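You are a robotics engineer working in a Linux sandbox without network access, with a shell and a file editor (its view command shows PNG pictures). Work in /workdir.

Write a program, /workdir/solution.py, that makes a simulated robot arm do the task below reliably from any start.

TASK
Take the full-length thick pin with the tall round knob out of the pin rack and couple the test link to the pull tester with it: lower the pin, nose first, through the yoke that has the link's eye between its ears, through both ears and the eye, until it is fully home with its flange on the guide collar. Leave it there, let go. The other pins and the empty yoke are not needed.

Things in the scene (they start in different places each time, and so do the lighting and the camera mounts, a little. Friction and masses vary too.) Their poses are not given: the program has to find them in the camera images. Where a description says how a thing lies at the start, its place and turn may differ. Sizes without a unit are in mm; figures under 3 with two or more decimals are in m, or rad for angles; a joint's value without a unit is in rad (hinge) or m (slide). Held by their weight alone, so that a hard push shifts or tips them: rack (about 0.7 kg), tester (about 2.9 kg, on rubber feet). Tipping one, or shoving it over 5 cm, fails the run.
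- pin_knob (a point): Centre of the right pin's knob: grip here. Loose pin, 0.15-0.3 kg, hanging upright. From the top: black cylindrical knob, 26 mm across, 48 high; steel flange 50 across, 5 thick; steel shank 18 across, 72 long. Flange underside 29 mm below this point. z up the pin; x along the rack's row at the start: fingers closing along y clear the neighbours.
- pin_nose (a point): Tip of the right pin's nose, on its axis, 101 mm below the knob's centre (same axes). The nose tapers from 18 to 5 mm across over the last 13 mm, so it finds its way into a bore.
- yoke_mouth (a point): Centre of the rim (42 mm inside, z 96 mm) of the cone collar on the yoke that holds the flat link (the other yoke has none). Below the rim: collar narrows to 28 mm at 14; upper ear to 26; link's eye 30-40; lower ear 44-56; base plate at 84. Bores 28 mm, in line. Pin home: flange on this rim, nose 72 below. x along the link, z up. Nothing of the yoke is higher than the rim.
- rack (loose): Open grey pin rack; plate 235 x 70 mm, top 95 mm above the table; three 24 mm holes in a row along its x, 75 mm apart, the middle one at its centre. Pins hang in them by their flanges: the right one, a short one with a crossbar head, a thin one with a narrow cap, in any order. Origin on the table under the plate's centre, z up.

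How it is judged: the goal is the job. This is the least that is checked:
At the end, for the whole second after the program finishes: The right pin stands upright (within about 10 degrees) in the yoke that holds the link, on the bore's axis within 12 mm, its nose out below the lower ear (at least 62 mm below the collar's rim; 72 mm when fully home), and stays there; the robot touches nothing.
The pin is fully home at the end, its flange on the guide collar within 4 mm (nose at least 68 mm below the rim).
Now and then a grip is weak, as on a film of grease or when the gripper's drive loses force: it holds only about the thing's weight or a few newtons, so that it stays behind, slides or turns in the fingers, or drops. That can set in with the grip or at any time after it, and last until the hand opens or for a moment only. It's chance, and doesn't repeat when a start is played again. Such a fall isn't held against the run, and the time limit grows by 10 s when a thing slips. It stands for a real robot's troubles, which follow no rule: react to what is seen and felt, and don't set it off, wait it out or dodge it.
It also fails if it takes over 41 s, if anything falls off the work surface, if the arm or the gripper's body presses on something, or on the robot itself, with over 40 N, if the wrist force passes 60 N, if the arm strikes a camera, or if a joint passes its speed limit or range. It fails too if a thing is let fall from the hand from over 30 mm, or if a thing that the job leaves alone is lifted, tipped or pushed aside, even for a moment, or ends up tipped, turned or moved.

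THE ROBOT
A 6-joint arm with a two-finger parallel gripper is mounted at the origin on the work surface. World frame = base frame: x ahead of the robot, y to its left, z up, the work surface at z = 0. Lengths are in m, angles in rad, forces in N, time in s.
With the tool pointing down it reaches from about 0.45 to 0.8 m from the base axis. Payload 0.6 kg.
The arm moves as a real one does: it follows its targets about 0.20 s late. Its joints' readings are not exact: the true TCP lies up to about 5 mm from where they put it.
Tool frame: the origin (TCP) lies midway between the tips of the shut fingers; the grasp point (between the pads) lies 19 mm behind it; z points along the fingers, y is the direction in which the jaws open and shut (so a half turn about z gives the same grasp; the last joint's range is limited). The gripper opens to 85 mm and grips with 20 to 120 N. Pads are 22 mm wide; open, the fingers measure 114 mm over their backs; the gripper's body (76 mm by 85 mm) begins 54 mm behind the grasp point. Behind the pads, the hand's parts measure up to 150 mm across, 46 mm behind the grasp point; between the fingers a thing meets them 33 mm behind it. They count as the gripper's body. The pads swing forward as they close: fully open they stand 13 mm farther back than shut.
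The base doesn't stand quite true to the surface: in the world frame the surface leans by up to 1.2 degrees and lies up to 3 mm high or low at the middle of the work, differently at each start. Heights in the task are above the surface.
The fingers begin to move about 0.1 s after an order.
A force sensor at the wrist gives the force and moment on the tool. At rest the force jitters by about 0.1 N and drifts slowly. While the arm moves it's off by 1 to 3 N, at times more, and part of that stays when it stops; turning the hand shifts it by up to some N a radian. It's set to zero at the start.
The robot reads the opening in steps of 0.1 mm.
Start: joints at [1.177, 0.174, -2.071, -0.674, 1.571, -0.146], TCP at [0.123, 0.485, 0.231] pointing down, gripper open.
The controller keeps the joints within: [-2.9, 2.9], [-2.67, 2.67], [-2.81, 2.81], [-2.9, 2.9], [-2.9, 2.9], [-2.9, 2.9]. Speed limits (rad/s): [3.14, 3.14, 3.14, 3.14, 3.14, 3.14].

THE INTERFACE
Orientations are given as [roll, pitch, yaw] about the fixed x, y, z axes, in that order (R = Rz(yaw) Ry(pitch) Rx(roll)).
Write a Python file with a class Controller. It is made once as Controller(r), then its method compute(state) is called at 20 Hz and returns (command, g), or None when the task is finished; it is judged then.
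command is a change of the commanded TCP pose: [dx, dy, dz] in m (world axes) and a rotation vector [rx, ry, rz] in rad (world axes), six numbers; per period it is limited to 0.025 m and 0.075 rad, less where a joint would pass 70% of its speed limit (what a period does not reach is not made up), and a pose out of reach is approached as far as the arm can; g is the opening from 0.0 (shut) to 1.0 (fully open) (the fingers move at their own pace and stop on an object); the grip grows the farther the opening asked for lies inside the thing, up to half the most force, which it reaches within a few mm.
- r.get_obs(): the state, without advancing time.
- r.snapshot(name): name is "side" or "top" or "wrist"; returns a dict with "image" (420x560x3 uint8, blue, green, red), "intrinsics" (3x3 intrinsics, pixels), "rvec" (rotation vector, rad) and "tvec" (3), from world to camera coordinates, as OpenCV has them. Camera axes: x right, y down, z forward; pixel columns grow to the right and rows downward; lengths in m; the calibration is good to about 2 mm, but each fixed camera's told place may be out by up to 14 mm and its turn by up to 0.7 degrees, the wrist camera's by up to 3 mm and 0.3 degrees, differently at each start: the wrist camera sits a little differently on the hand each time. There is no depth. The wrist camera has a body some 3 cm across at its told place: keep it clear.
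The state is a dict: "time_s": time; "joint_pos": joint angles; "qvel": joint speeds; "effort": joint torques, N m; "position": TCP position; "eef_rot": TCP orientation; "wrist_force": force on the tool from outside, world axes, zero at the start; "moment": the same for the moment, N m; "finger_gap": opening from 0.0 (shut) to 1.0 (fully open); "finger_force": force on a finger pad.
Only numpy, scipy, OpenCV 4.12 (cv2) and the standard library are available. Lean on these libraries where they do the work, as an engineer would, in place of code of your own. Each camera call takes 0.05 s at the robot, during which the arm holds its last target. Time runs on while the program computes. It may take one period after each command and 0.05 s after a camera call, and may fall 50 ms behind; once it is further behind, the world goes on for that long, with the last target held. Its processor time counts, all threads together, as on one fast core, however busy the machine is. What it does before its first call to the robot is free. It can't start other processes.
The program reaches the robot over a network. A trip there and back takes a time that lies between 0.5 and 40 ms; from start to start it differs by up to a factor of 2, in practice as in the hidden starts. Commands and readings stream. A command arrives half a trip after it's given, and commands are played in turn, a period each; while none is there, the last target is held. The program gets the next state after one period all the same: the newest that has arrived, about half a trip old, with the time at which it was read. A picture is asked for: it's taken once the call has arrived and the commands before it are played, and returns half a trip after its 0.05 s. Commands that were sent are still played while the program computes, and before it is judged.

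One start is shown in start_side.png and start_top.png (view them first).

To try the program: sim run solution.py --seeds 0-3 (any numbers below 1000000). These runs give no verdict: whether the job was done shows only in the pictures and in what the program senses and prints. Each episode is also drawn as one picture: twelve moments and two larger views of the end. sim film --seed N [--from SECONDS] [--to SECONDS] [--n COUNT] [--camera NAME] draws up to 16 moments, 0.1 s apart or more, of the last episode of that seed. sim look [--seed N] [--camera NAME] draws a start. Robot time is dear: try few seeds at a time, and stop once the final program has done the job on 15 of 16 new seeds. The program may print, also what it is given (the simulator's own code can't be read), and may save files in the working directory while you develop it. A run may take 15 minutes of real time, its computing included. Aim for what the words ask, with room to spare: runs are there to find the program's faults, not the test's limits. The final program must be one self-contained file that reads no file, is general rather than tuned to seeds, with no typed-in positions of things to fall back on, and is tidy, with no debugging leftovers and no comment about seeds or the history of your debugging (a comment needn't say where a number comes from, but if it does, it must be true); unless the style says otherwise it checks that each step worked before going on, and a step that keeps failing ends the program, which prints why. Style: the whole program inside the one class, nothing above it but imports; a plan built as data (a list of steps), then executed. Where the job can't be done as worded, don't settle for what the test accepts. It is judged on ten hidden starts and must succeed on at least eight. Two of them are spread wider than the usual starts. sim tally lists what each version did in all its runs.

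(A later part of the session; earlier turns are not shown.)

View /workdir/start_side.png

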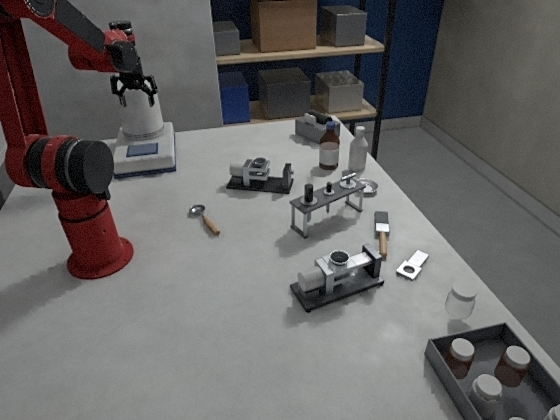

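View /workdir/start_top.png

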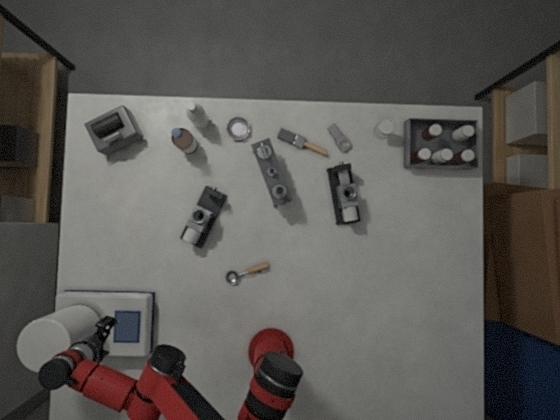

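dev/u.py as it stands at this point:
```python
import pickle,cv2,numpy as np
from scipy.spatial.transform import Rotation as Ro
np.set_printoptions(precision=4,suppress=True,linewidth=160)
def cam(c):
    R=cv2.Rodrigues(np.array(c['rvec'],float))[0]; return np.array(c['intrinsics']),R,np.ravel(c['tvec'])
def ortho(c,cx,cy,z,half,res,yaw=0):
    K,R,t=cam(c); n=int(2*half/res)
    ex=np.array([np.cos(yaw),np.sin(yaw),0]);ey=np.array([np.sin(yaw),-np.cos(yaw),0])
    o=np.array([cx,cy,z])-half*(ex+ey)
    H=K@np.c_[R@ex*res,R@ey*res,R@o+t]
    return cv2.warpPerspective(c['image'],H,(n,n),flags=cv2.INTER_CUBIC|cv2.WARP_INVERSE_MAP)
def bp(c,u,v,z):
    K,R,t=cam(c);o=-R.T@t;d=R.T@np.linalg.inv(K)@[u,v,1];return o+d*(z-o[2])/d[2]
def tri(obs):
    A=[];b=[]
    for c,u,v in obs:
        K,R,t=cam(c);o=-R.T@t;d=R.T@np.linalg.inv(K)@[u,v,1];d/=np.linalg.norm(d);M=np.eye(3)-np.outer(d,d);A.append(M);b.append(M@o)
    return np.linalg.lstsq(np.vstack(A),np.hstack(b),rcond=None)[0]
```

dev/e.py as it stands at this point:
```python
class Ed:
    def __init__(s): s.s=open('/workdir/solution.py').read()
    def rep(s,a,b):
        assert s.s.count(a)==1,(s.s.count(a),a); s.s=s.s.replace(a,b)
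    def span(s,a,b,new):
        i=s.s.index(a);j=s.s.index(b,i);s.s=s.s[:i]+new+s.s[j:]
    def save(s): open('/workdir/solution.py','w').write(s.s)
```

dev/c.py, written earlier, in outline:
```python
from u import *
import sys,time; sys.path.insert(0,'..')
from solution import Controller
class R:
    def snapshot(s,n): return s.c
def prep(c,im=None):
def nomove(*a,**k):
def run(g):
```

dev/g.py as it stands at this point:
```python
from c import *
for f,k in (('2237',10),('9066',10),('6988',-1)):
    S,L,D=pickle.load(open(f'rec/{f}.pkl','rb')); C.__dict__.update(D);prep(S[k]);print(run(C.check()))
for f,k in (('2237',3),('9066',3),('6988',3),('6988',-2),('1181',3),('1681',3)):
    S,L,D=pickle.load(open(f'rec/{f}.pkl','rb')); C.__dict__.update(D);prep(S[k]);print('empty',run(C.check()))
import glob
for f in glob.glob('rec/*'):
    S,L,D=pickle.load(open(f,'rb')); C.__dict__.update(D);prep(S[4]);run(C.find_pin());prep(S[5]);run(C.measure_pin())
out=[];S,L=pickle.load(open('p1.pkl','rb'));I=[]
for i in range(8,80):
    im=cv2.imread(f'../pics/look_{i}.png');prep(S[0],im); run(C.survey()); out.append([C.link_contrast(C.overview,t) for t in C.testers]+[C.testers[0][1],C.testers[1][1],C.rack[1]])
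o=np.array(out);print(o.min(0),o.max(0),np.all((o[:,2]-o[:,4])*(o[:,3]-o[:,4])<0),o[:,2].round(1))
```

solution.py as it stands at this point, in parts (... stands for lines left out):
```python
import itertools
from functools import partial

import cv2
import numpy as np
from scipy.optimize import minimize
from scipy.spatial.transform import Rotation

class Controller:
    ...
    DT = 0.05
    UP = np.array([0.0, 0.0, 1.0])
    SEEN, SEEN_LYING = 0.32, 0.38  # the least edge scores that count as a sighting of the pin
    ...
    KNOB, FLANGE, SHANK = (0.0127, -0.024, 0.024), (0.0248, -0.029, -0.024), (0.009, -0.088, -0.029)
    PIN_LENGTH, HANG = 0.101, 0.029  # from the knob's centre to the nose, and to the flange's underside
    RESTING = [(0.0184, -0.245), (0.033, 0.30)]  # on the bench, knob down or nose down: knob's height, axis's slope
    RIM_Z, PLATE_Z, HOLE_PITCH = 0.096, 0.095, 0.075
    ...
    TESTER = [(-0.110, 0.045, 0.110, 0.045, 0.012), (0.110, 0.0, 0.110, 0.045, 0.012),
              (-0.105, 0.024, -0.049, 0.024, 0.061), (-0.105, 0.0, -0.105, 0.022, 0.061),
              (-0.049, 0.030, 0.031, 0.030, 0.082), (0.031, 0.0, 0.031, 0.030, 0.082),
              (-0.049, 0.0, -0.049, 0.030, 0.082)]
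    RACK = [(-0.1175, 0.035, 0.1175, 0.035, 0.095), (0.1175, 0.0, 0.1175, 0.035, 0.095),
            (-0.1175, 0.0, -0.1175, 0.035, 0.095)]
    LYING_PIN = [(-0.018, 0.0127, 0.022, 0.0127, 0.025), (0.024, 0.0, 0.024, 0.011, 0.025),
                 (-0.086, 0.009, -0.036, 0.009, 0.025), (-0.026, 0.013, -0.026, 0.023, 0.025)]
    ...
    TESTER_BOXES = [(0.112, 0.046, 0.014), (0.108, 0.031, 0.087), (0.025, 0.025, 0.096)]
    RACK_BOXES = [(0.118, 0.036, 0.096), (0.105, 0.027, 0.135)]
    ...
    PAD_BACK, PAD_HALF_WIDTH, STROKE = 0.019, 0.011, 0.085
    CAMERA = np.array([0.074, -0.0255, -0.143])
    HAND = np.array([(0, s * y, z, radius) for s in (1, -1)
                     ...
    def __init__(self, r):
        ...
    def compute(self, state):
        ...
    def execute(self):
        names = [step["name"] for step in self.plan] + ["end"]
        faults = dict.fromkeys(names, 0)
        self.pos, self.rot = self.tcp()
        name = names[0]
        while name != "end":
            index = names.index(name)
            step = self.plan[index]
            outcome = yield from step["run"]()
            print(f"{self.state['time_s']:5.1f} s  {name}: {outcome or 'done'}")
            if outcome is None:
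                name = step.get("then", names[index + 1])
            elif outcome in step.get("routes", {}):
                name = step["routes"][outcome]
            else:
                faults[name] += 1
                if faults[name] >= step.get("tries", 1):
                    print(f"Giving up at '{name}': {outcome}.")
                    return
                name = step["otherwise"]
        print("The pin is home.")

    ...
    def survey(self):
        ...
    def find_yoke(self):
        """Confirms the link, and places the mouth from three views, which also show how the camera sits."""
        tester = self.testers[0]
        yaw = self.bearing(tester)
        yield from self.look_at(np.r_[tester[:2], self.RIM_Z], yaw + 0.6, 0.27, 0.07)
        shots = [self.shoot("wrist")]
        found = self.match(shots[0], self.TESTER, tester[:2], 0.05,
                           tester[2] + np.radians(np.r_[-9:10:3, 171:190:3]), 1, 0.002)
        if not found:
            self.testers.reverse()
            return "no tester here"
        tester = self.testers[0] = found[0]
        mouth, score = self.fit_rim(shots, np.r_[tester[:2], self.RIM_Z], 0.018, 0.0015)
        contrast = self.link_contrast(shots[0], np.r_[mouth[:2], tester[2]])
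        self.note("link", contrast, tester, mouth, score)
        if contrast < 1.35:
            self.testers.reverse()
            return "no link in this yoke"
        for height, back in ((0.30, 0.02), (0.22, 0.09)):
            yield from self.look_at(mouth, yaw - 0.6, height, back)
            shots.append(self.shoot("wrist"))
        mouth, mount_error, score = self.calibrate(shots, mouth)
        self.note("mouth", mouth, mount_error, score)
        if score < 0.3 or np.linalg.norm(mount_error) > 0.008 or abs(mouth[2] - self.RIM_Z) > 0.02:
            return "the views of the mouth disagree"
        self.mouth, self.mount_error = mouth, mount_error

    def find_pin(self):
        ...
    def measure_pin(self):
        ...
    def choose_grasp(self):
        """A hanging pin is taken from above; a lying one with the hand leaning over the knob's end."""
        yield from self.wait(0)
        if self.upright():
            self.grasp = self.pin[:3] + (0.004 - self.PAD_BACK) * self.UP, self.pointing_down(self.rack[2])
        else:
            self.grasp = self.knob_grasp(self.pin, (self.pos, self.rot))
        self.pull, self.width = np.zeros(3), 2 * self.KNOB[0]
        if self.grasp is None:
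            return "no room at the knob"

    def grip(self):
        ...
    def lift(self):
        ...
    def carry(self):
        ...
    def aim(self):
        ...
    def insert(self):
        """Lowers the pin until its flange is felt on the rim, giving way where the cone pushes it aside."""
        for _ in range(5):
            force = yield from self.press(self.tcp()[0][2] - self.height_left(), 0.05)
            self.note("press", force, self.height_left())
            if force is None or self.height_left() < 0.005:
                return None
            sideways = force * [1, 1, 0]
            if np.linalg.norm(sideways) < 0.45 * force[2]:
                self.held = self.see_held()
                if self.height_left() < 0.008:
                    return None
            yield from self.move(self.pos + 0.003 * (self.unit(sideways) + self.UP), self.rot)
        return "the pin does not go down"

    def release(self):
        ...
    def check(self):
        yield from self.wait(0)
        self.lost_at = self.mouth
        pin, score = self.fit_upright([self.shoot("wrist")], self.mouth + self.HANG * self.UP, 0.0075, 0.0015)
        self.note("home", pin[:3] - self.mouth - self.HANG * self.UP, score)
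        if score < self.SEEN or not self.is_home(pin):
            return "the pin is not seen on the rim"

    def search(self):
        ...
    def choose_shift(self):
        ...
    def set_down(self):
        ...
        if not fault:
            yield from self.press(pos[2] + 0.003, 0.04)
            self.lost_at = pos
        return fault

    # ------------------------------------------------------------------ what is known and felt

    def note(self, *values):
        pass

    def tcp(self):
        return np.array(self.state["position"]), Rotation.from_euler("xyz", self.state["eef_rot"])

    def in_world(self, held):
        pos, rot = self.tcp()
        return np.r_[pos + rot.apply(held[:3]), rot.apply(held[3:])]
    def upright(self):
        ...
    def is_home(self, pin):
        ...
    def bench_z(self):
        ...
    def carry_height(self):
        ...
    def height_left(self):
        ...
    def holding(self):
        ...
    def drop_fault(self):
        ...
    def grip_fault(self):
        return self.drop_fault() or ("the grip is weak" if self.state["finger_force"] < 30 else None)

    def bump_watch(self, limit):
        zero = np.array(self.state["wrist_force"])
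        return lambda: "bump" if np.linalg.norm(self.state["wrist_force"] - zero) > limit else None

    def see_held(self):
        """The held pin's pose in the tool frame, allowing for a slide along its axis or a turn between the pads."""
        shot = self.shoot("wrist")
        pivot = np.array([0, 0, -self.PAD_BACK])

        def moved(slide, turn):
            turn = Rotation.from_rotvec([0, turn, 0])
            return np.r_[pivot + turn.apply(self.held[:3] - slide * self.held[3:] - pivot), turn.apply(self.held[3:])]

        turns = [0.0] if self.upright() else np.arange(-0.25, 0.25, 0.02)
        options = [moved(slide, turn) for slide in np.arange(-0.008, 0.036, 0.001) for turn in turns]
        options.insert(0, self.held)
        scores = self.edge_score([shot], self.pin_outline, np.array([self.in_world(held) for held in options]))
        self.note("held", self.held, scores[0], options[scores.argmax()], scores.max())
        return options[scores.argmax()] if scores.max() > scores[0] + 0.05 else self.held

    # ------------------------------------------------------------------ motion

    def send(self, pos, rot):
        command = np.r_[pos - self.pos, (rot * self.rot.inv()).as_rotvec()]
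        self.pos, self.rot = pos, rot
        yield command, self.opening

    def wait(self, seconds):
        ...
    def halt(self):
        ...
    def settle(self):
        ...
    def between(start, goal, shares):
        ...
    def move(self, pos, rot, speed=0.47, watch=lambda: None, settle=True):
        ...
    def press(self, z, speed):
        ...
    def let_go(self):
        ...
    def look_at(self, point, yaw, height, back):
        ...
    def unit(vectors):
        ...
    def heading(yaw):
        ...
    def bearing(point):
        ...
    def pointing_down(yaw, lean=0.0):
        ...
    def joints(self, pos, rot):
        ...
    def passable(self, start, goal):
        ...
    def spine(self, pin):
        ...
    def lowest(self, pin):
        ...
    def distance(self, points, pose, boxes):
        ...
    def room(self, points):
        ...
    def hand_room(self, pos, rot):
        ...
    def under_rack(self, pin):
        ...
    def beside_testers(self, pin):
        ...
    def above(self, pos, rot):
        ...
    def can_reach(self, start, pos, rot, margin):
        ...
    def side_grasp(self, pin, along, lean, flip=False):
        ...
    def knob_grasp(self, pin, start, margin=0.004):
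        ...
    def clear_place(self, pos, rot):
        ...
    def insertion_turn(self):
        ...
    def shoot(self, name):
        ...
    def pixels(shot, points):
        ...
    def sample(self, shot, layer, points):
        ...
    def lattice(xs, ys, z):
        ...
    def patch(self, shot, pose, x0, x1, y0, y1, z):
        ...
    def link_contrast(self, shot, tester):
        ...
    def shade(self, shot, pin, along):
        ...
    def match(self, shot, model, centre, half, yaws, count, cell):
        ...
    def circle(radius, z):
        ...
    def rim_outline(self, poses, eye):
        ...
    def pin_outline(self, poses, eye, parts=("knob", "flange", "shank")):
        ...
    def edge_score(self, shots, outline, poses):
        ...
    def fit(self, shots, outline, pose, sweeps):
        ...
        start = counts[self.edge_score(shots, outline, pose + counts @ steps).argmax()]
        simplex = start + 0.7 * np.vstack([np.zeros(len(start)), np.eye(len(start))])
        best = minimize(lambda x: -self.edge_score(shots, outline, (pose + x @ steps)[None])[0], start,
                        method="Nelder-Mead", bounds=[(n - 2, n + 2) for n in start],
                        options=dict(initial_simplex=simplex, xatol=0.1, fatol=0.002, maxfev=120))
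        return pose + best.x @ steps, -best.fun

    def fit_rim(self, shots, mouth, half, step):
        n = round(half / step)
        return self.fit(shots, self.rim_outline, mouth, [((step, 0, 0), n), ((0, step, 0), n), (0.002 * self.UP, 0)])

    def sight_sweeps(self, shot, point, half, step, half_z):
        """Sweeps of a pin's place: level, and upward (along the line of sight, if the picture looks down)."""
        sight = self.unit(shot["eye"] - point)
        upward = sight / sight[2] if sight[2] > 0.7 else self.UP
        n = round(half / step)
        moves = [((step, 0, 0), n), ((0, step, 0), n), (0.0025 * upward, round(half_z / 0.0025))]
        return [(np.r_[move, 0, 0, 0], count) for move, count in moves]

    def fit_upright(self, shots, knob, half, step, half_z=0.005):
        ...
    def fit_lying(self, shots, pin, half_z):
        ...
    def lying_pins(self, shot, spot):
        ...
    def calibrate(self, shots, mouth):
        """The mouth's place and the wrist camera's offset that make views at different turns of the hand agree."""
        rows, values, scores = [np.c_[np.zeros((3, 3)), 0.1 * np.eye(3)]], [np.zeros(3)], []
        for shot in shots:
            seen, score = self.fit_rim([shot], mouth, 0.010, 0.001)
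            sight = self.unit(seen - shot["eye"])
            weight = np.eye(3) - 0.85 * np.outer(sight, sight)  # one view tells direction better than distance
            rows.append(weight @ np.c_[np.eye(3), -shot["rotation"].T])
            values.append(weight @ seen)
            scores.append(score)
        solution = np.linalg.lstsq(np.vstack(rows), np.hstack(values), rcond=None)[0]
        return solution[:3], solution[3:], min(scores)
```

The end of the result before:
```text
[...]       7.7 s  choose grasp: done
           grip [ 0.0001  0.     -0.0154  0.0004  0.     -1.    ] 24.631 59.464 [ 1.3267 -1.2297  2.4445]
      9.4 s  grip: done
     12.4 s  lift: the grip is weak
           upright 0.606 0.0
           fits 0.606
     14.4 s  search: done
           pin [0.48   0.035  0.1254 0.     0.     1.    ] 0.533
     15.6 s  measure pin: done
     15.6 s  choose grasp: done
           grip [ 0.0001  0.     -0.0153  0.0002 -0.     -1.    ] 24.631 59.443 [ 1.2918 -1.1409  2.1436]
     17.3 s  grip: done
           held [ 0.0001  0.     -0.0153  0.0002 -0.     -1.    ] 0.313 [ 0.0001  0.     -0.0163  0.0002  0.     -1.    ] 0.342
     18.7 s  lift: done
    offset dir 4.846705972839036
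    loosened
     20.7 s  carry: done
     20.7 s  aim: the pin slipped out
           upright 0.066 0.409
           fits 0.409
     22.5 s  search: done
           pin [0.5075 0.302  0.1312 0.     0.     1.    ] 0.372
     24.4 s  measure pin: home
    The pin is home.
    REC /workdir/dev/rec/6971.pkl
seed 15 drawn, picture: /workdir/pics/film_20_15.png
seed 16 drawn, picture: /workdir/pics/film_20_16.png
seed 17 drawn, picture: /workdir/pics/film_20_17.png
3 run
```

```bash
cd /workdir/dev; python3 -c "
from u import *
rows=[]
for f,ks in (('1022',(8,9,10,11)),('6971',(7,8,9,10)),('5081',(7,8,9,10))):
    S,L,D=pickle.load(open(f'rec/{f}.pkl','rb'))
    I=[cv2.convertScaleAbs(S[i]['image'],alpha=1.4) for i in ks]
    rows.append(np.hstack(I))
cv2.imwrite('m.png',np.vstack(rows))
"
```

View /workdir/dev/m.png

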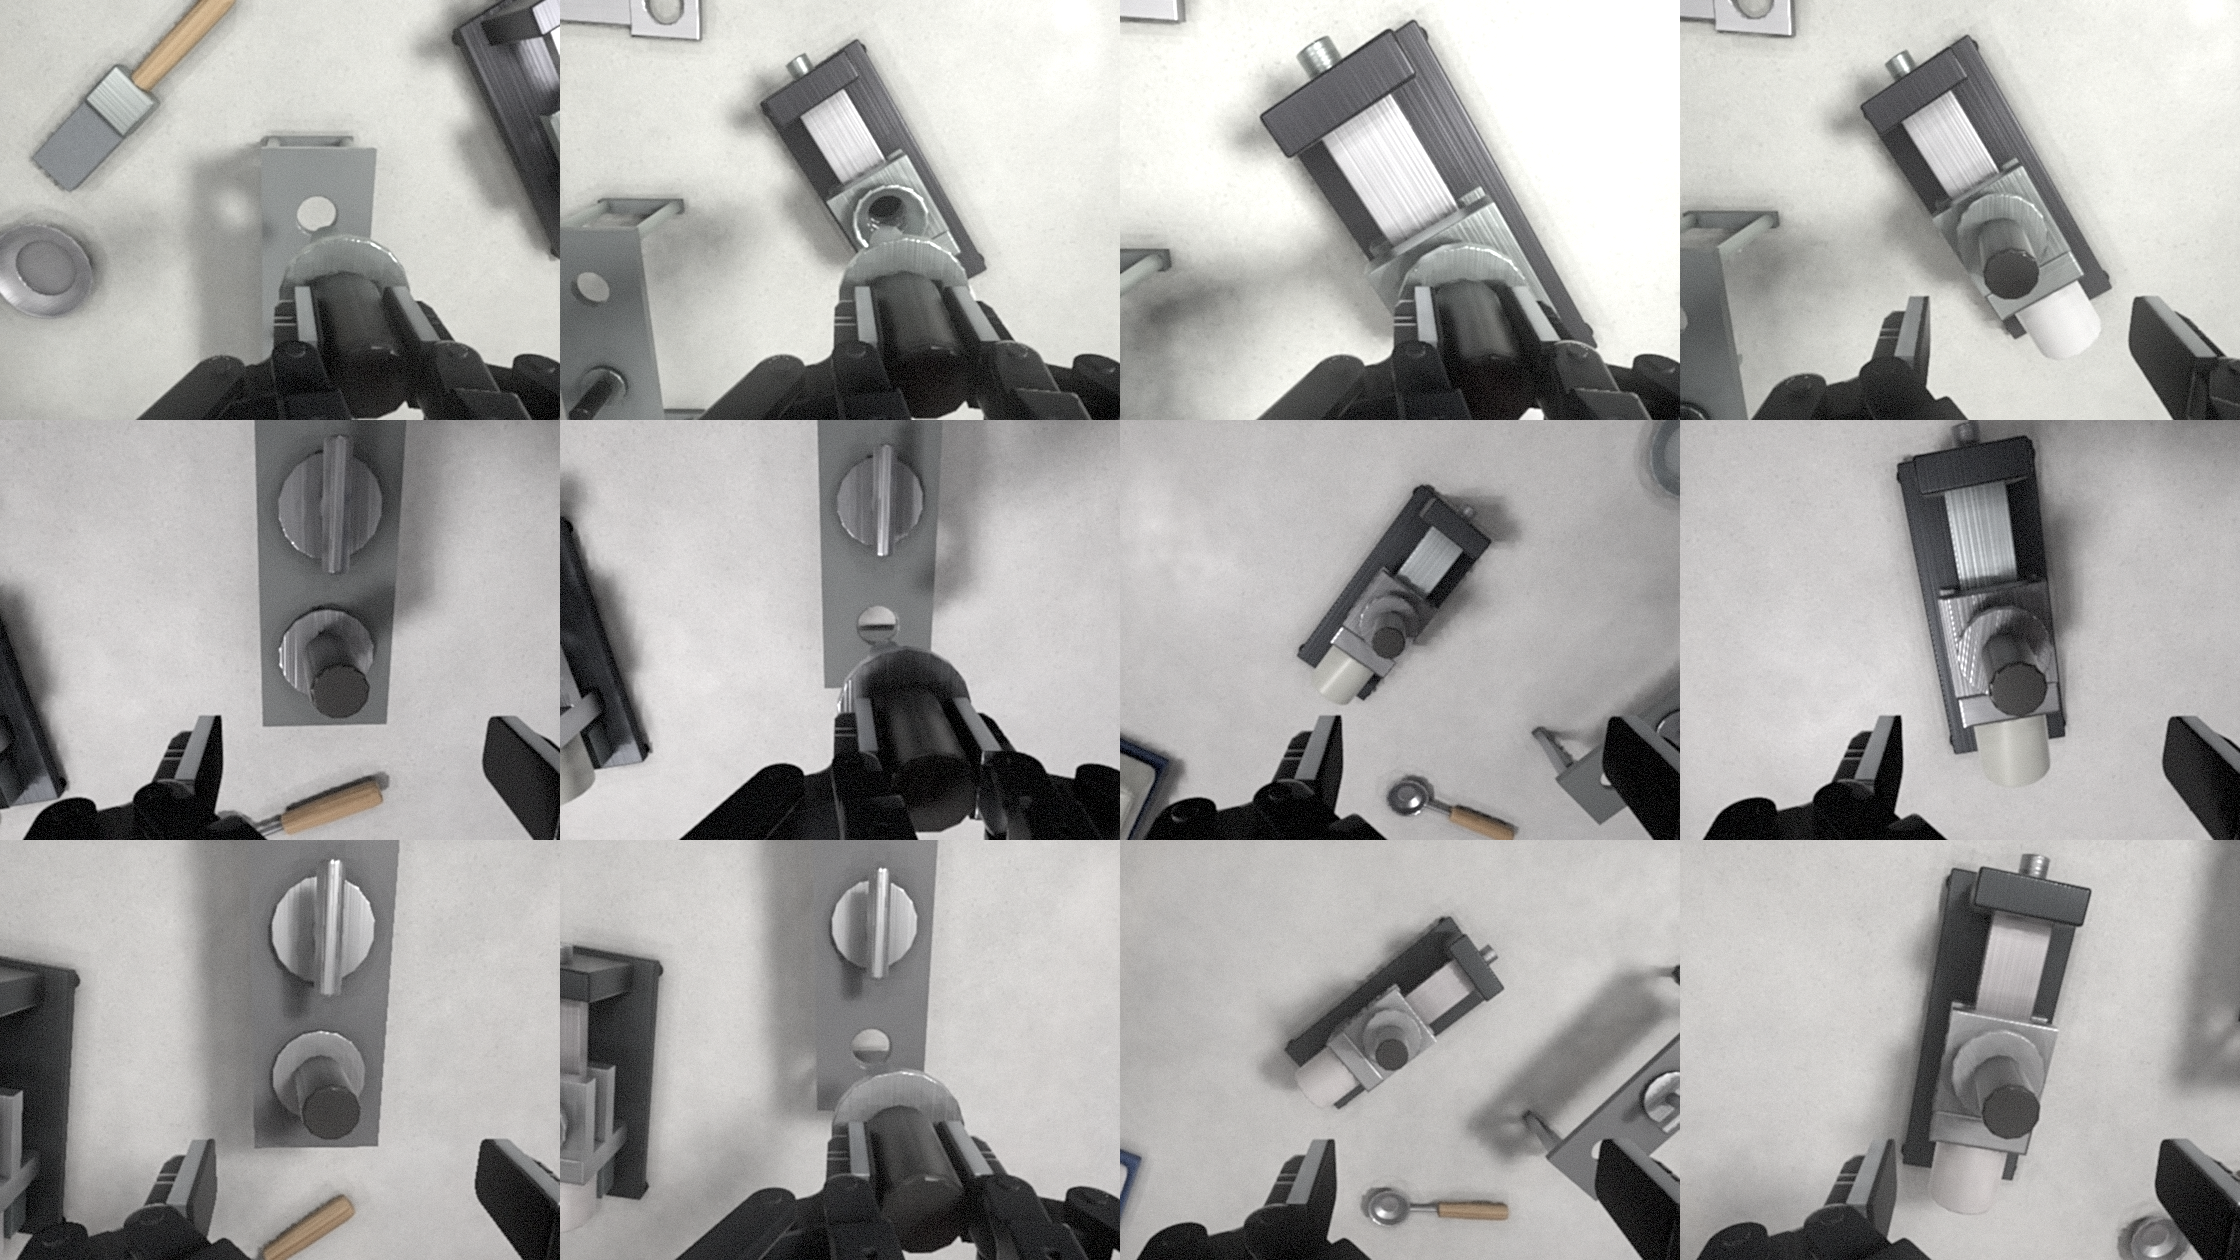

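```bash
cd /workdir/dev; cat > edit13.py <<'E'
from e import Ed
e=Ed()
e.span("    def see_held","    # ------------------------------------------------------------------ motion",'''    def see_held(self):
        """The held pin's pose in the tool frame, allowing for a slide along its axis or a turn between the pads."""
        shot = self.shoot("wrist")
        pos, rot = self.tcp()
        pivot = np.array([0, 0, -self.PAD_BACK])
        turns = [0.0] if self.upright() else np.arange(-0.24, 0.25, 0.02)
        nudges = itertools.product((0, -0.001, 0.001), (0, -0.001, 0.001) if self.upright() else (0,))
        slide, turn, x, y = np.array([(slide, turn, *nudge) for nudge in nudges for turn in turns
                                      for slide in np.arange(-0.006, 0.036, 0.001)]).T
        turned = Rotation.from_rotvec(np.outer(turn, [0, 1, 0]))
        axes = turned.apply(self.held[3:])
        knobs = pivot + turned.apply(self.held[:3] - pivot) - slide[:, None] * axes
        seen = np.c_[pos + rot.apply(knobs + np.c_[x, y, 0 * x]), rot.apply(axes)]
        scores = self.edge_score([shot], self.pin_outline, seen)
        unmoved = scores[(np.abs(slide) < 0.0035) & (np.abs(turn) < 0.01)].max()
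        self.note("held", unmoved, scores.max(), slide[scores.argmax()], turn[scores.argmax()])
        return np.c_[knobs, axes][scores.argmax()] if scores.max() > unmoved + 0.04 else self.held

''')
e.rep("if self.height_left() < 0.008:","if self.height_left() < 0.012:")
e.rep("if score < self.SEEN or not self.is_home","if score < 0.7 * self.SEEN or not self.is_home")
e.save()
E
python3 edit13.py; cat > g.py <<'E'
from c import *
import glob
for f in sorted(glob.glob('rec/*')):
    S,L,D=pickle.load(open(f,'rb')); C.__dict__.update(D)
    for s in S:
        if abs(s['st']['finger_gap']*85-24.6)<1.2 and abs(s['st']['eef_rot'][1])<.05 and abs(abs(s['st']['eef_rot'][0])-3.14)<.05:
            C.pin=np.r_[0,0,0,C.UP];prep(s);C.held=np.array([0,0,-.0155,0,0,-1]);print(f,end='');t=time.time();C.see_held()
print(time.time()-t)
C.held=np.array([0,0,-.0305,0,0,-1]);prep(pickle.load(open('rec/1022.pkl','rb'))[0][8]);print(C.see_held())
for f in ('2237','9066'):
    S,L,D=pickle.load(open(f'rec/{f}.pkl','rb'));C.pin=np.r_[0,0,0,1,0,0];prep(S[9]);C.held=np.array([0.0037,0,-0.0071,-0.8423,0,-0.539]);t=time.time();print(C.see_held(),time.time()-t)
E
python3 g.py
```

```text
rec/0648.pkl     held 0.345 0.348 0.007 0.0
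rec/0648.pkl     held 0.382 0.402 -0.004 0.0
rec/1022.pkl     held 0.259 0.259 -0.001 0.0
rec/1022.pkl     held 0.326 0.326 -0.001 0.0
rec/1022.pkl     held 0.221 0.282 0.015 0.0
rec/1181.pkl     held 0.394 0.394 -0.001 0.0
rec/1681.pkl     held 0.358 0.358 0.0 0.0
rec/2237.pkl     held 0.426 0.426 0.0 0.0
rec/2990.pkl     held 0.38 0.38 -0.001 0.0
rec/5081.pkl     held 0.305 0.305 0.0 0.0
rec/5081.pkl     held 0.355 0.355 -0.001 0.0
rec/6534.pkl     held 0.437 0.437 -0.001 0.0
rec/6971.pkl     held 0.383 0.383 -0.002 0.0
rec/6988.pkl     held 0.316 0.316 0.001 0.0
rec/6988.pkl     held 0.331 0.332 -0.004 0.0
rec/6988.pkl     held 0.377 0.377 -0.002 0.0
rec/7299.pkl     held 0.361 0.361 -0.001 0.0
rec/7456.pkl     held 0.314 0.376 0.011 0.0
rec/7456.pkl     held 0.379 0.397 0.005 0.0
rec/7456.pkl     held 0.382 0.382 -0.003 0.0
rec/7581.pkl     held 0.331 0.34 -0.004 0.0
rec/7581.pkl     held 0.298 0.365 -0.004 0.0
rec/9045.pkl     held 0.33 0.33 0.0 0.0
rec/9045.pkl     held 0.398 0.398 0.0 0.0
rec/9066.pkl     held 0.367 0.367 0.0 0.0
0.015321493148803711
     held 0.148 0.261 0.014 0.0
[ 0.      0.     -0.0165  0.      0.     -1.    ]
     held 0.21 0.364 -0.001 0.1
[ 0.004   0.     -0.008  -0.8919  0.     -0.4522] 0.7035019397735596
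     held 0.395 0.44 -0.002 0.02
[ 0.0022  0.     -0.0082 -0.8529  0.     -0.522 ] 0.0830378532409668
```

```bash
cd /workdir/dev; cat > edit14.py <<'E'
from e import Ed
import re
e=Ed()
e.rep("unmoved + 0.04","unmoved + 0.07")
e.span("    def fit_rim","    def sight_sweeps",'''    def fit_rim(self, shot, mouth, half, step, half_z):
        n = round(half / step)
        sweeps = [((step, 0, 0), n), ((0, step, 0), n), (0.002 * self.UP, round(half_z / 0.002))]
        return self.fit([shot], self.rim_outline, mouth, sweeps)

''')
e.rep('''        tester = self.testers[0] = found[0]
        mouth, score = self.fit_rim(shots, np.r_[tester[:2], self.RIM_Z], 0.018, 0.0015)
        contrast = self.link_contrast(shots[0], np.r_[mouth[:2], tester[2]])
        self.note("link", contrast, tester, mouth, score)
        if contrast < 1.35:''','''        mouth, _ = self.fit_rim(shots[0], np.r_[found[0][:2], self.RIM_Z], 0.030, 0.0015, 0.0)
        self.testers[0] = np.r_[mouth[:2], found[0][2]]
        if self.link_contrast(shots[0], self.testers[0]) < 1.6:''')
e.rep("self.fit_rim([shot], mouth, 0.010, 0.001)","self.fit_rim(shot, mouth, 0.010, 0.001, 0.004)")
e.rep("yaw + 0.6, 0.27, 0.07)","yaw + 0.6, 0.27, 0.06)")
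e.rep('''    def note(self, *values):
        pass

''','')
e.s=re.sub(r'\n *self\.note\(.*','',e.s)
e.s=e.s.replace("        yield from self.wait(0)\n","")
e.rep('''            outcome = yield from step["run"]()
''','''            outcome = step["run"]()
            if inspect.isgenerator(outcome):  # a step that moves the arm yields its commands
                outcome = yield from outcome
''')
e.rep("import itertools\n","import inspect\nimport itertools\n")
e.save()
E
python3 edit14.py; cd ..; cat solution.py; awk 'length>120{print FILENAME": "FNR": "length}' solution.py
```

```text
import inspect
import itertools
from functools import partial

import cv2
import numpy as np
from scipy.optimize import minimize
from scipy.spatial.transform import Rotation


class Controller:
    """Takes the knobbed pin out of the rack and seats it in the yoke that holds the link.

    The top camera finds the fixtures roughly; edge models fitted to wrist pictures place the yoke's
    mouth and the pin. A pin that slips is searched for and taken again, from the bench if need be.
    A pin's pose is six numbers: its knob's centre, then its axis (nose to knob). A fixture's is x, y, yaw.
    """

    DT = 0.05
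    UP = np.array([0.0, 0.0, 1.0])
    SEEN, SEEN_LYING = 0.32, 0.38  # the least edge scores that count as a sighting of the pin

    # The pin, as cylinders (radius, lower end, upper end) measured along its axis from the knob's centre.
    KNOB, FLANGE, SHANK = (0.0127, -0.024, 0.024), (0.0248, -0.029, -0.024), (0.009, -0.088, -0.029)
    PIN_LENGTH, HANG = 0.101, 0.029  # from the knob's centre to the nose, and to the flange's underside
    RESTING = [(0.0184, -0.245), (0.033, 0.30)]  # on the bench, knob down or nose down: knob's height, axis's slope
    RIM_Z, PLATE_Z, HOLE_PITCH = 0.096, 0.095, 0.075

    # Straight edges (x0, y0, x1, y1, z), each mirrored about the thing's x axis.
    TESTER = [(-0.110, 0.045, 0.110, 0.045, 0.012), (0.110, 0.0, 0.110, 0.045, 0.012),
              (-0.105, 0.024, -0.049, 0.024, 0.061), (-0.105, 0.0, -0.105, 0.022, 0.061),
              (-0.049, 0.030, 0.031, 0.030, 0.082), (0.031, 0.0, 0.031, 0.030, 0.082),
              (-0.049, 0.0, -0.049, 0.030, 0.082)]
    RACK = [(-0.1175, 0.035, 0.1175, 0.035, 0.095), (0.1175, 0.0, 0.1175, 0.035, 0.095),
            (-0.1175, 0.0, -0.1175, 0.035, 0.095)]
    LYING_PIN = [(-0.018, 0.0127, 0.022, 0.0127, 0.025), (0.024, 0.0, 0.024, 0.011, 0.025),
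                 (-0.086, 0.009, -0.036, 0.009, 0.025), (-0.026, 0.013, -0.026, 0.023, 0.025)]
    # Boxes around the fixtures: half length, half width, top.
    TESTER_BOXES = [(0.112, 0.046, 0.014), (0.108, 0.031, 0.087), (0.025, 0.025, 0.096)]
    RACK_BOXES = [(0.118, 0.036, 0.096), (0.105, 0.027, 0.135)]

    # The hand, in the tool frame. HAND holds balls (x, y, z, radius) that stand for it in clearance checks.
    PAD_BACK, PAD_HALF_WIDTH, STROKE = 0.019, 0.011, 0.085
    CAMERA = np.array([0.074, -0.0255, -0.143])
    HAND = np.array([(0, s * y, z, radius) for s in (1, -1)
                     for y, z, radius in ((0.034, -0.014, 0.012), (0.040, -0.040, 0.016), (0.055, -0.068, 0.020))]
                    + [(x, y, -0.080, 0.008) for x in (-0.032, 0.032) for y in (-0.036, 0, 0.036)]
                    + [(0, 0, z, 0.052) for z in (-0.125, -0.16, -0.195, -0.233)] + [(*CAMERA, 0.025)])

    def __init__(self, r):
        cv2.setNumThreads(1)
        self.r = r
        self.opening = 1.0
        self.mount_error = np.zeros(3)
        self.searches = 0
        # A step returns None and the plan goes on to `then` (by default the next step), or it returns one
        # of its `routes`, or a fault, which leads to `otherwise` until its `tries` are spent.
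        self.plan = [
            dict(name="survey", run=self.survey, otherwise="survey", tries=2),
            dict(name="find yoke", run=self.find_yoke, otherwise="find yoke", tries=3),
            dict(name="find pin", run=self.find_pin, otherwise="find pin", tries=3),
            dict(name="measure pin", run=self.measure_pin, otherwise="search", tries=3, routes={"home": "end"}),
            dict(name="choose grasp", run=self.choose_grasp, routes={"no room at the knob": "choose shift"}),
            dict(name="grip", run=self.grip, otherwise="search", tries=3),
            dict(name="lift", run=self.lift, otherwise="search", tries=3),
            dict(name="carry", run=self.carry, otherwise="search", tries=3),
            dict(name="aim", run=self.aim, otherwise="search", tries=3),
            dict(name="insert", run=self.insert, otherwise="aim", tries=3),
            dict(name="release", run=self.release, otherwise="release", tries=2),
            dict(name="check", run=self.check, otherwise="search", tries=3, then="end"),
            # After a slip.
            dict(name="search", run=self.search, otherwise="search", tries=4, then="measure pin"),
            dict(name="choose shift", run=self.choose_shift),
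            dict(name="grip to shift", run=self.grip, otherwise="search", tries=2),
            dict(name="lift to shift", run=self.lift, otherwise="search", tries=2),
            dict(name="set down", run=self.set_down, otherwise="search", tries=2, then="search"),
        ]
        self.job = self.execute()

    def compute(self, state):
        self.state = state
        return next(self.job, None)

    def execute(self):
        names = [step["name"] for step in self.plan] + ["end"]
        faults = dict.fromkeys(names, 0)
        self.pos, self.rot = self.tcp()
        name = names[0]
        while name != "end":
            index = names.index(name)
            step = self.plan[index]
            outcome = step["run"]()
            if inspect.isgenerator(outcome):  # a step that moves the arm yields its commands
                outcome = yield from outcome
            print(f"{self.state['time_s']:5.1f} s  {name}: {outcome or 'done'}")
            if outcome is None:
                name = step.get("then", names[index + 1])
            elif outcome in step.get("routes", {}):
                name = step["routes"][outcome]
            else:
                faults[name] += 1
                if faults[name] >= step.get("tries", 1):
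                    print(f"Giving up at '{name}': {outcome}.")
                    return
                name = step["otherwise"]
        print("The pin is home.")

    # ------------------------------------------------------------------ steps

    def survey(self):
        """Finds the testers and the rack from above; the tester that seems to hold the link comes first."""
        yield from self.wait(self.DT)
        self.overview = shot = self.shoot("top")
        middle = np.array([0.55, 0.0])
        testers = self.match(shot, self.TESTER, middle, 0.50, np.radians(np.arange(-90, 90, 6)), 12, 0.004)
        racks = self.match(shot, self.RACK, middle, 0.35, np.radians(np.arange(-90, 90, 5)), 10, 0.004)
        layouts = [(a, b, c) for a, b in itertools.combinations(testers, 2) for c in racks
                   if all(np.hypot(*(p - q)[:2]) > 0.10 for p, q in ((a, b), (a, c), (b, c)))]
        if not layouts:
            return "two testers and a rack are not in sight"
        *self.testers, self.rack = max(layouts, key=lambda layout: sum(pose[3] for pose in layout))
        self.testers.sort(key=lambda tester: -self.link_contrast(shot, tester))

    def find_yoke(self):
        """Confirms the link, and places the mouth from three views, which also show how the camera sits."""
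        tester = self.testers[0]
        yaw = self.bearing(tester)
        yield from self.look_at(np.r_[tester[:2], self.RIM_Z], yaw + 0.6, 0.27, 0.06)
        shots = [self.shoot("wrist")]
        found = self.match(shots[0], self.TESTER, tester[:2], 0.05,
                           tester[2] + np.radians(np.r_[-9:10:3, 171:190:3]), 1, 0.002)
        if not found:
            self.testers.reverse()
            return "no tester here"
        mouth, _ = self.fit_rim(shots[0], np.r_[found[0][:2], self.RIM_Z], 0.030, 0.0015, 0.0)
        self.testers[0] = np.r_[mouth[:2], found[0][2]]
        if self.link_contrast(shots[0], self.testers[0]) < 1.6:
            self.testers.reverse()
            return "no link in this yoke"
        for height, back in ((0.30, 0.02), (0.22, 0.09)):
            yield from self.look_at(mouth, yaw - 0.6, height, back)
            shots.append(self.shoot("wrist"))
        mouth, mount_error, score = self.calibrate(shots, mouth)
        if score < 0.3 or np.linalg.norm(mount_error) > 0.008 or abs(mouth[2] - self.RIM_Z) > 0.02:
            return "the views of the mouth disagree"
        self.mouth, self.mount_error = mouth, mount_error

    def find_pin(self):
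        """Tells which of the rack's holes holds the knobbed pin."""
        yield from self.look_at(np.r_[self.rack[:2], self.PLATE_Z], self.rack[2], 0.35, 0.06)
        self.view = self.shoot("wrist")
        found = self.match(self.view, self.RACK, self.rack[:2], 0.06,
                           self.rack[2] + np.radians(np.arange(-14, 15, 2)), 1, 0.002)
        if not found:
            return "no rack here"
        self.rack = found[0]
        holes = [np.r_[self.rack[:2], self.PLATE_Z] + k * self.HOLE_PITCH * self.heading(self.rack[2])
                 for k in (-1, 0, 1)]
        fits = [self.fit_upright([self.view], hole + self.HANG * self.UP, 0.0075, 0.0015) for hole in holes]
        self.pin, score = max(fits, key=lambda fit: fit[1])
        self.slot = self.lost_at = self.pin[:3]
        if score < 0.8 * self.SEEN:
            return "the knobbed pin is not in the rack"

    def measure_pin(self):
        """Places the pin from the picture it was found in and a closer one."""
        self.lost_at = knob = self.pin[:3]
        if self.upright():
            yield from self.move(knob + 0.055 * self.UP, self.pointing_down(self.rack[2]))
            pin, score = self.fit_upright([self.view, self.shoot("wrist")], knob, 0.006, 0.001, 0.010)
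        else:
            yield from self.look_at(self.spine(self.pin)[3], self.bearing(knob), 0.30, 0.05)
            pin, score = self.fit_lying([self.view, self.shoot("wrist")], self.pin, 0.010)
        if score < (self.SEEN if self.upright() else self.SEEN_LYING):
            return "the two views of the pin disagree"
        self.pin, self.searches = pin, 0
        if self.is_home(pin):
            return "home"

    def choose_grasp(self):
        """A hanging pin is taken from above; a lying one with the hand leaning over the knob's end."""
        if self.upright():
            self.grasp = self.pin[:3] + (0.004 - self.PAD_BACK) * self.UP, self.pointing_down(self.rack[2])
        else:
            self.grasp = self.knob_grasp(self.pin, (self.pos, self.rot))
        self.pull, self.width = np.zeros(3), 2 * self.KNOB[0]
        if self.grasp is None:
            return "no room at the knob"

    def grip(self):
        pos, rot = self.grasp
        self.opening = 0.7
        if not self.upright():
            yield from self.move(*self.above(pos, rot), settle=False)
        if (yield from self.move(pos, rot, 0.2, self.bump_watch(12))):
            return "the hand met something on its way down"
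        self.opening = 0.0
        yield from self.wait(0.6)
        if not self.holding():
            return "the fingers did not close on the pin"
        # The pads centre the pin and square it to themselves.
        pos, rot = self.tcp()
        self.held = np.r_[rot.inv().apply(self.pin[:3] - pos), rot.inv().apply(self.pin[3:])] * np.tile([1, 0, 1], 2)

    def lift(self):
        """Raises the pin clear of the fixtures, or puts it back if the grip gives way."""
        start = self.pos
        fault = None
        if self.pull.any():
            fault = yield from self.move(start + self.pull, self.rot, 0.15, self.grip_fault)
            start = start + self.pull * [1, 1, 0]
        rise = self.carry_height() - self.pin[2]
        fault = fault or (yield from self.move(start + rise * self.UP, self.rot, 0.2, self.grip_fault))
        if not fault and self.upright() and np.linalg.norm((self.see_held() - self.held)[:3]) > 0.008:
            fault = "the pin slid in the fingers"
        if fault and self.holding():
            yield from self.press(start[2], 0.07)
        return fault

    def carry(self):
        """Brings the pin, upright, over the mouth."""
        rot = self.rot if self.upright() else self.insertion_turn()
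        if rot is None:
            yield from self.press(self.grasp[0][2], 0.07)
            return "no way to turn the pin upright over the yoke"
        goal = np.r_[self.mouth[:2], self.carry_height()] - rot.apply(self.held[:3])
        return (yield from self.move(goal, rot, 0.4, self.drop_fault))

    def aim(self):
        """Looks at how the pin sits in the fingers now, and lines it up with the bore."""
        rise = self.carry_height() - self.in_world(self.held)[2]
        if rise > 0.005:
            yield from self.move(self.pos + rise * self.UP, self.rot, 0.15)
        if not self.holding():
            return self.drop_fault()
        self.held = self.see_held()
        rot = Rotation.align_vectors(self.UP, self.rot.apply(self.held[3:]))[0] * self.rot
        goal = np.r_[self.mouth[:2], self.carry_height()] - rot.apply(self.held[:3])
        if np.hypot(*(goal - self.pos)[:2]) > 0.002 or (rot * self.rot.inv()).magnitude() > 0.03:
            return (yield from self.move(goal, rot, 0.15, self.drop_fault))

    def insert(self):
        """Lowers the pin until its flange is felt on the rim, giving way where the cone pushes it aside."""
        for _ in range(5):
            force = yield from self.press(self.tcp()[0][2] - self.height_left(), 0.05)
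            if force is None or self.height_left() < 0.005:
                return None
            sideways = force * [1, 1, 0]
            if np.linalg.norm(sideways) < 0.45 * force[2]:
                self.held = self.see_held()
                if self.height_left() < 0.012:
                    return None
            yield from self.move(self.pos + 0.003 * (self.unit(sideways) + self.UP), self.rot)
        return "the pin does not go down"

    def release(self):
        yield from self.let_go()
        if self.state["finger_gap"] < 0.6:
            return "the hand does not open"

    def check(self):
        self.lost_at = self.mouth
        pin, score = self.fit_upright([self.shoot("wrist")], self.mouth + self.HANG * self.UP, 0.0075, 0.0015)
        if score < 0.7 * self.SEEN or not self.is_home(pin):
            return "the pin is not seen on the rim"

    def search(self):
        """Looks for the pin around where it was lost: in its hole, in the yoke or on the bench."""
        if self.opening < 0.5:
            self.opening = 0.7
            yield from self.wait(0.4)
        if self.pos[2] < 0.17:
            yield from self.move(*self.above(self.pos, self.rot), settle=False)
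        self.opening = 1.0
        aside = (0.0, 0.17, -0.17)[self.searches % 3]
        self.searches += 1
        yaw = self.bearing(self.lost_at)
        spot = self.lost_at * [1, 1, 0]
        yield from self.look_at(spot + aside * self.heading(yaw + np.pi / 2), yaw, 0.47, 0.10)
        self.view = shot = self.shoot("wrist")
        fits = [self.fit_upright([shot], knob, 0.006, 0.0015) for knob in (self.slot, self.mouth + self.HANG * self.UP)]
        fits = [fit for fit in fits if fit[1] > self.SEEN]
        if all(score < 0.45 for _, score in fits):
            fits += [fit for fit in self.lying_pins(shot, spot) if fit[1] > self.SEEN_LYING]
< truncated lines 285-541 >
...pi / 2 - np.arcsin(pin[5]) - to_axis)
            if not self.under_rack(pin) and self.can_reach(start, pos, rot, margin):
                return pos, rot

    def clear_place(self, pos, rot):
        """The nearest pose of the hand that lays the held pin on bare bench with its knob in reach."""
        options = []
        for radius, yaw, way in itertools.product((0.42, 0.48, 0.54, 0.60), np.arange(-0.9, 0.91, 0.1), (-1.6, -0.9, 0.9, 1.6)):
            turn = Rotation.from_euler("z", yaw + way - self.bearing(self.pin[3:]))
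            knob = radius * self.heading(yaw) + self.pin[2] * self.UP
            options.append((np.linalg.norm(knob - self.pin[:3]) + 0.2 * turn.magnitude(), knob, turn))
        area = self.lattice(np.linspace(-0.13, 0.17, 50), np.linspace(-0.07, 0.07, 24), 0.0).reshape(-1, 3)
        for _, knob, turn in sorted(options, key=lambda option: option[0]):
            pin = np.r_[knob, turn.apply(self.pin[3:])]
            place = knob + turn.apply(pos - self.pin[:3]), turn * rot
            if self.room(self.spine(pin)).min() < 0.04:
                continue
            points = knob * [1, 1, 0] + Rotation.from_euler("z", self.bearing(pin[3:])).apply(area)
            edges = self.sample(self.overview, "edges", points[self.room(points) > 0.05][None])
            view = knob + 0.15 * self.UP, self.pointing_down(self.bearing(knob))
            if (np.mean(np.linalg.norm(edges, axis=2) > 0.8) < 0.005 and self.knob_grasp(pin, view, 0.02)
                    and self.can_reach(self.above(pos, rot), *place, 0.015)):
                return place

    def insertion_turn(self):
        """The tool's turn that stands a pin taken from the bench upright over the yoke, clear of the fixtures."""
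        level = Rotation.align_vectors(self.UP, self.rot.apply(self.held[3:]))[0] * self.rot
        options = []
        for yaw in np.radians(np.arange(0, 360, 15)):
            rot = Rotation.from_euler("z", yaw) * level
            seat = self.mouth + self.HANG * self.UP - rot.apply(self.held[:3])
            above = np.r_[self.mouth[:2], self.carry_height()] - rot.apply(self.held[:3]), rot
            if (self.hand_room(seat, rot) > 0.004 and self.passable(above, (seat, rot))
                    and self.passable((self.pos, self.rot), above)):
                # Beyond the fixtures the bench is cluttered: keep the wrist from reaching out over it.
                overreach = max(0, np.hypot(*(seat + rot.apply([0, 0, -0.23]))[:2]) - 0.68)
                options.append(((rot * self.rot.inv()).magnitude() + 15 * overreach, rot))
        return min(options, key=lambda option: option[0])[1] if options else None

    # ------------------------------------------------------------------ vision

    def shoot(self, name):
        raw = self.r.snapshot(name)
        rotation = cv2.Rodrigues(np.array(raw["rvec"], float))[0]
        eye = rotation.T @ ((self.mount_error if name == "wrist" else 0) - np.ravel(raw["tvec"]))
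        grey = cv2.cvtColor(raw["image"], cv2.COLOR_BGR2GRAY).astype(np.float32)
        smooth = np.log(cv2.GaussianBlur(grey, (0, 0), 0.9) + 25)
        slope = np.dstack([cv2.Sobel(smooth, cv2.CV_32F, k, 1 - k, scale=1 / 8) for k in (1, 0)])
        edges = slope / np.sqrt((slope ** 2).sum(2, keepdims=True) + 0.04 ** 2)
        intrinsics = np.array(raw["intrinsics"])
        return dict(grey=grey, edges=edges, bench=np.percentile(grey[::8, ::8], 70), rotation=rotation, eye=eye,
                    focal=intrinsics[0, 0], projection=intrinsics @ rotation)

    @staticmethod
    def pixels(shot, points):
        p = (points - shot["eye"]) @ shot["projection"].T
        return (p[..., :2] / p[..., 2:]).astype(np.float32)

    def sample(self, shot, layer, points):
        return cv2.remap(shot[layer], self.pixels(shot, points), None, cv2.INTER_LINEAR)

    @staticmethod
    def lattice(xs, ys, z):
        return np.stack(np.broadcast_arrays(xs[:, None], ys[None, :], z), -1)

    def patch(self, shot, pose, x0, x1, y0, y1, z):
        """The median brightness of a level rectangle given in a thing's own frame."""
        local = self.lattice(np.linspace(x0, x1, 10), np.linspace(y0, y1, 6), z)
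        points = local @ Rotation.from_euler("z", pose[2]).as_matrix().T + np.r_[pose[:2], 0]
        return np.median(self.sample(shot, "grey", points)) + 1

    def link_contrast(self, shot, tester):
        """With a link, a tester is brighter along its middle than beside it at both ends, not just at its cylinder."""
        ends = []
        for x0, x1 in ((0.048, 0.075), (-0.06, -0.085)):
            beside = min(self.patch(shot, tester, x0, x1, side * 0.028, side * 0.036, z)
                         for side in (1, -1) for z in (0.04, 0.066))
            ends.append(self.patch(shot, tester, x0, x1, -0.011, 0.011, 0.066) / beside)
        return min(ends)

    def shade(self, shot, pin, along):
        return cv2.getRectSubPix(shot["grey"], (9, 9), self.pixels(shot, pin[:3] + along * pin[3:]).tolist()).mean()

    def match(self, shot, model, centre, half, yaws, count, cell):
        """The poses (x, y, yaw, score) near `centre` at which a model's straight edges fit best."""
        marks = np.array([(*point, z, 1 if y0 == y1 else -1) for x0, y0, x1, y1, z in model for side in (1, -1)
                          for point in np.linspace((x0, side * y0), (x1, side * y1), int((x1 - x0 + y1 - y0) / cell) + 3)[1:-1]])
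        size = np.ceil(np.abs(marks[:, :2]).max(0) / cell).astype(int)
        kernels = {z: np.zeros(2 * size[::-1] + 1, np.float32) for z in marks[:, 2]}
        for x, y, z, lengthwise in marks:
            kernels[z][size[1] + round(y / cell), size[0] + round(x / cell)] += lengthwise / len(marks)
        reach = round(half / cell) + size
        pixel = (shot["eye"][2] - max(kernels)) / shot["focal"]
        image = np.log(cv2.GaussianBlur(shot["grey"], (0, 0), 0.5 * cell / pixel) + 25)
        peaks = []
        for yaw in yaws:
            axes = cell * Rotation.from_euler("z", yaw).as_matrix()[:, :2]
            fit = 0
            for z, kernel in kernels.items():
                homography = shot["projection"] @ np.c_[axes, np.r_[centre, z] - axes @ reach - shot["eye"]]
                view = cv2.warpPerspective(image, homography, tuple(2 * reach + 1), borderMode=cv2.BORDER_REPLICATE,
                                           flags=cv2.INTER_LINEAR | cv2.WARP_INVERSE_MAP)
                dx, dy = (np.abs(cv2.Sobel(view, cv2.CV_32F, k, 1 - k, scale=1 / 8)) for k in (1, 0))
                fit = fit + cv2.matchTemplate((dy - dx) / np.sqrt(dx ** 2 + dy ** 2 + 0.04 ** 2), kernel, cv2.TM_CCORR)
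            j, i = np.nonzero((fit == cv2.dilate(fit, np.ones((7, 7)))) & (fit > 0.2))
            peaks.append(np.c_[centre + (np.c_[i, j] + size - reach) @ axes[:2].T, np.full(len(i), yaw), fit[j, i]])
        peaks = np.vstack(peaks)
        radius = np.hypot(peaks[:, 0], peaks[:, 1])
        peaks = peaks[(radius > 0.33) & (radius < 0.83)]
        peaks = peaks[np.argsort(-peaks[:, 3])]
        found = []
        while len(peaks) and len(found) < count:
            found.append(peaks[0])
            apart = peaks - peaks[0]
            peaks = peaks[(np.hypot(apart[:, 0], apart[:, 1]) > 12 * cell) | (np.cos(apart[:, 2]) < 0.9)]
        return found

    @staticmethod
    def circle(radius, z):
        angles = np.linspace(0, 2 * np.pi, 40, endpoint=False)
        cos, sin, zero = np.cos(angles), np.sin(angles), np.zeros(40)
        return np.c_[radius * cos, radius * sin, zero + z], np.c_[-sin, cos, zero]

    def rim_outline(self, poses, eye):
        """Points and tangents on the collar's rim, inside and out, and on its throat."""
        points, tangents = zip(self.circle(0.021, 0.0), self.circle(0.0237, 0.0), self.circle(0.014, -0.014))
        return poses[:, None] + np.vstack(points), np.vstack(tangents)

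    def pin_outline(self, poses, eye, parts=("knob", "flange", "shank")):
        """Points and tangents on the pin's rims and flanks, less those it hides itself in the first pose."""
        axes = self.unit(poses[:, 3:])
        sides = self.unit(np.cross(axes, eye - poses[:, :3]))
        frames = np.stack([np.cross(sides, axes), sides, axes], 1)
        eye = frames[0] @ (eye - poses[0, :3])
        (knob_r, knob_low, knob_high), (shank_r, shank_low, shank_high) = self.KNOB, self.SHANK
        rings = dict(knob=(knob_r, knob_high), flange=(self.FLANGE[0], self.FLANGE[2 if eye[2] > 0 else 1]))
        flanks = dict(knob=[(knob_r, knob_low, knob_r, knob_high)],
                      shank=[(shank_r, shank_low, shank_r, shank_high), (0.0025, -self.PIN_LENGTH, shank_r, shank_low)])
        points, tangents = [], []
        for part in parts:
            if part in rings:
                ring, tangent = self.circle(*rings[part])
                points.append(ring)
                tangents.append(tangent)
            for (r0, h0, r1, h1), side in itertools.product(flanks.get(part, []), (1, -1)):
                start, end = np.array([[0, side * r0, h0], [0, side * r1, h1]])
                count = int((h1 - h0) / 0.002 * self.unit(eye)[0])
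                points.append(np.linspace(start, end, count + 2)[1:-1])
                tangents.append(np.tile(self.unit(end - start), (count, 1)))
        points, tangents = np.vstack(points), np.vstack(tangents)
        rays = eye - points
        nearest = -(points[:, :2] * rays[:, :2]).sum(1) / (rays[:, :2] ** 2).sum(1)
        seen = np.ones(len(points), bool)
        for radius, low, high in (self.KNOB, self.FLANGE, self.SHANK):
            enter, leave = np.sort((np.array([[low + 2e-4], [high - 2e-4]]) - points[:, 2]) / rays[:, 2], axis=0)
            closest = points + np.clip(nearest, np.maximum(enter, 0), leave)[:, None] * rays
            seen &= (leave < 0) | (np.hypot(closest[:, 0], closest[:, 1]) > radius - 5e-4)
        return poses[:, None, :3] + points[seen] @ frames, tangents[seen] @ frames

    def edge_score(self, shots, outline, poses):
        """For each pose, how well the pictures' edges follow the outline: 1 at best, about 0 by chance."""
        total = 0
        for shot in shots:
            points, tangents = outline(poses, shot["eye"])
            at = self.pixels(shot, points)
            along = self.pixels(shot, points + 0.001 * tangents) - at
            edge = cv2.remap(shot["edges"], at, None, cv2.INTER_LINEAR)
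            (ex, ey), (tx, ty) = np.moveaxis(edge, -1, 0), np.moveaxis(along, -1, 0)
            total = total + np.mean((np.abs(ex * ty - ey * tx) - np.abs(ex * tx + ey * ty)) / (np.hypot(tx, ty) + 1e-9), 1)
        return total / len(shots)

    def fit(self, shots, outline, pose, sweeps):
        """The best pose and its score. Each sweep is (a step of the pose, steps to try each way); then it is polished."""
        steps = np.array([step for step, _ in sweeps])
        counts = np.stack(np.meshgrid(*(np.arange(-n, n + 1) for _, n in sweeps)), -1).reshape(-1, len(sweeps))
        counts = counts[np.argsort(np.abs(counts).sum(1))]
        start = counts[self.edge_score(shots, outline, pose + counts @ steps).argmax()]
        simplex = start + 0.7 * np.vstack([np.zeros(len(start)), np.eye(len(start))])
        best = minimize(lambda x: -self.edge_score(shots, outline, (pose + x @ steps)[None])[0], start,
                        method="Nelder-Mead", bounds=[(n - 2, n + 2) for n in start],
                        options=dict(initial_simplex=simplex, xatol=0.1, fatol=0.002, maxfev=120))
        return pose + best.x @ steps, -best.fun

    def fit_rim(self, shot, mouth, half, step, half_z):
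        n = round(half / step)
        sweeps = [((step, 0, 0), n), ((0, step, 0), n), (0.002 * self.UP, round(half_z / 0.002))]
        return self.fit([shot], self.rim_outline, mouth, sweeps)

    def sight_sweeps(self, shot, point, half, step, half_z):
        """Sweeps of a pin's place: level, and upward (along the line of sight, if the picture looks down)."""
        sight = self.unit(shot["eye"] - point)
        upward = sight / sight[2] if sight[2] > 0.7 else self.UP
        n = round(half / step)
        moves = [((step, 0, 0), n), ((0, step, 0), n), (0.0025 * upward, round(half_z / 0.0025))]
        return [(np.r_[move, 0, 0, 0], count) for move, count in moves]

    def fit_upright(self, shots, knob, half, step, half_z=0.005):
        """Fits a hanging pin. The score is the worse of knob and flange: each other pin resembles only one of them."""
        head = ("knob", "flange")
        pin, _ = self.fit(shots, partial(self.pin_outline, parts=head), np.r_[knob, self.UP],
                          self.sight_sweeps(shots[0], knob, half, step, half_z))
        return pin, min(self.edge_score(shots, partial(self.pin_outline, parts=[part]), pin[None])[0] for part in head)

    def fit_lying(self, shots, pin, half_z):
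        side = self.unit(np.cross(self.UP, pin[3:]))
        turns = [(0.04 * np.r_[0.03 * way, way], count) for way, count in ((side, 2), (np.cross(pin[3:], side), 1))]
        pin, score = self.fit(shots, self.pin_outline, pin, self.sight_sweeps(shots[0], pin[:3], 0.0045, 0.0015, half_z) + turns)
        return np.r_[pin[:3], self.unit(pin[3:])], score

    def lying_pins(self, shot, spot):
        """Fits of what may be the pin lying on the bench around `spot`: a dark knob and a brighter shank."""
        pins = []
        for x, y, yaw, _ in self.match(shot, self.LYING_PIN, spot[:2], 0.22, np.radians(np.arange(0, 360, 8)), 150, 0.002):
            knob_down, nose_down = (
                np.r_[x, y, self.bench_z() + height, np.cos(slope) * self.heading(yaw) + np.sin(slope) * self.UP]
                for height, slope in self.RESTING)
            knob, *shank = (self.shade(shot, knob_down, along) for along in (0.0, -0.05, -0.075))
            if min(shank) > 1.25 * knob and knob < 0.6 * shot["bench"] and self.beside_testers(knob_down):
                pins += [knob_down, nose_down]
        return [self.fit_lying([shot], pin, 0.0) for pin in pins[:6]]

    def calibrate(self, shots, mouth):
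        """The mouth's place and the wrist camera's offset that make views at different turns of the hand agree."""
        rows, values, scores = [np.c_[np.zeros((3, 3)), 0.1 * np.eye(3)]], [np.zeros(3)], []
        for shot in shots:
            seen, score = self.fit_rim(shot, mouth, 0.010, 0.001, 0.004)
            sight = self.unit(seen - shot["eye"])
            weight = np.eye(3) - 0.85 * np.outer(sight, sight)  # one view tells direction better than distance
            rows.append(weight @ np.c_[np.eye(3), -shot["rotation"].T])
            values.append(weight @ seen)
            scores.append(score)
        solution = np.linalg.lstsq(np.vstack(rows), np.hstack(values), rcond=None)[0]
        return solution[:3], solution[3:], min(scores)
solution.py: 293: 124
solution.py: 295: 128
solution.py: 548: 128
solution.py: 627: 129
solution.py: 709: 123
solution.py: 713: 122
solution.py: 747: 129
solution.py: 753: 123
```

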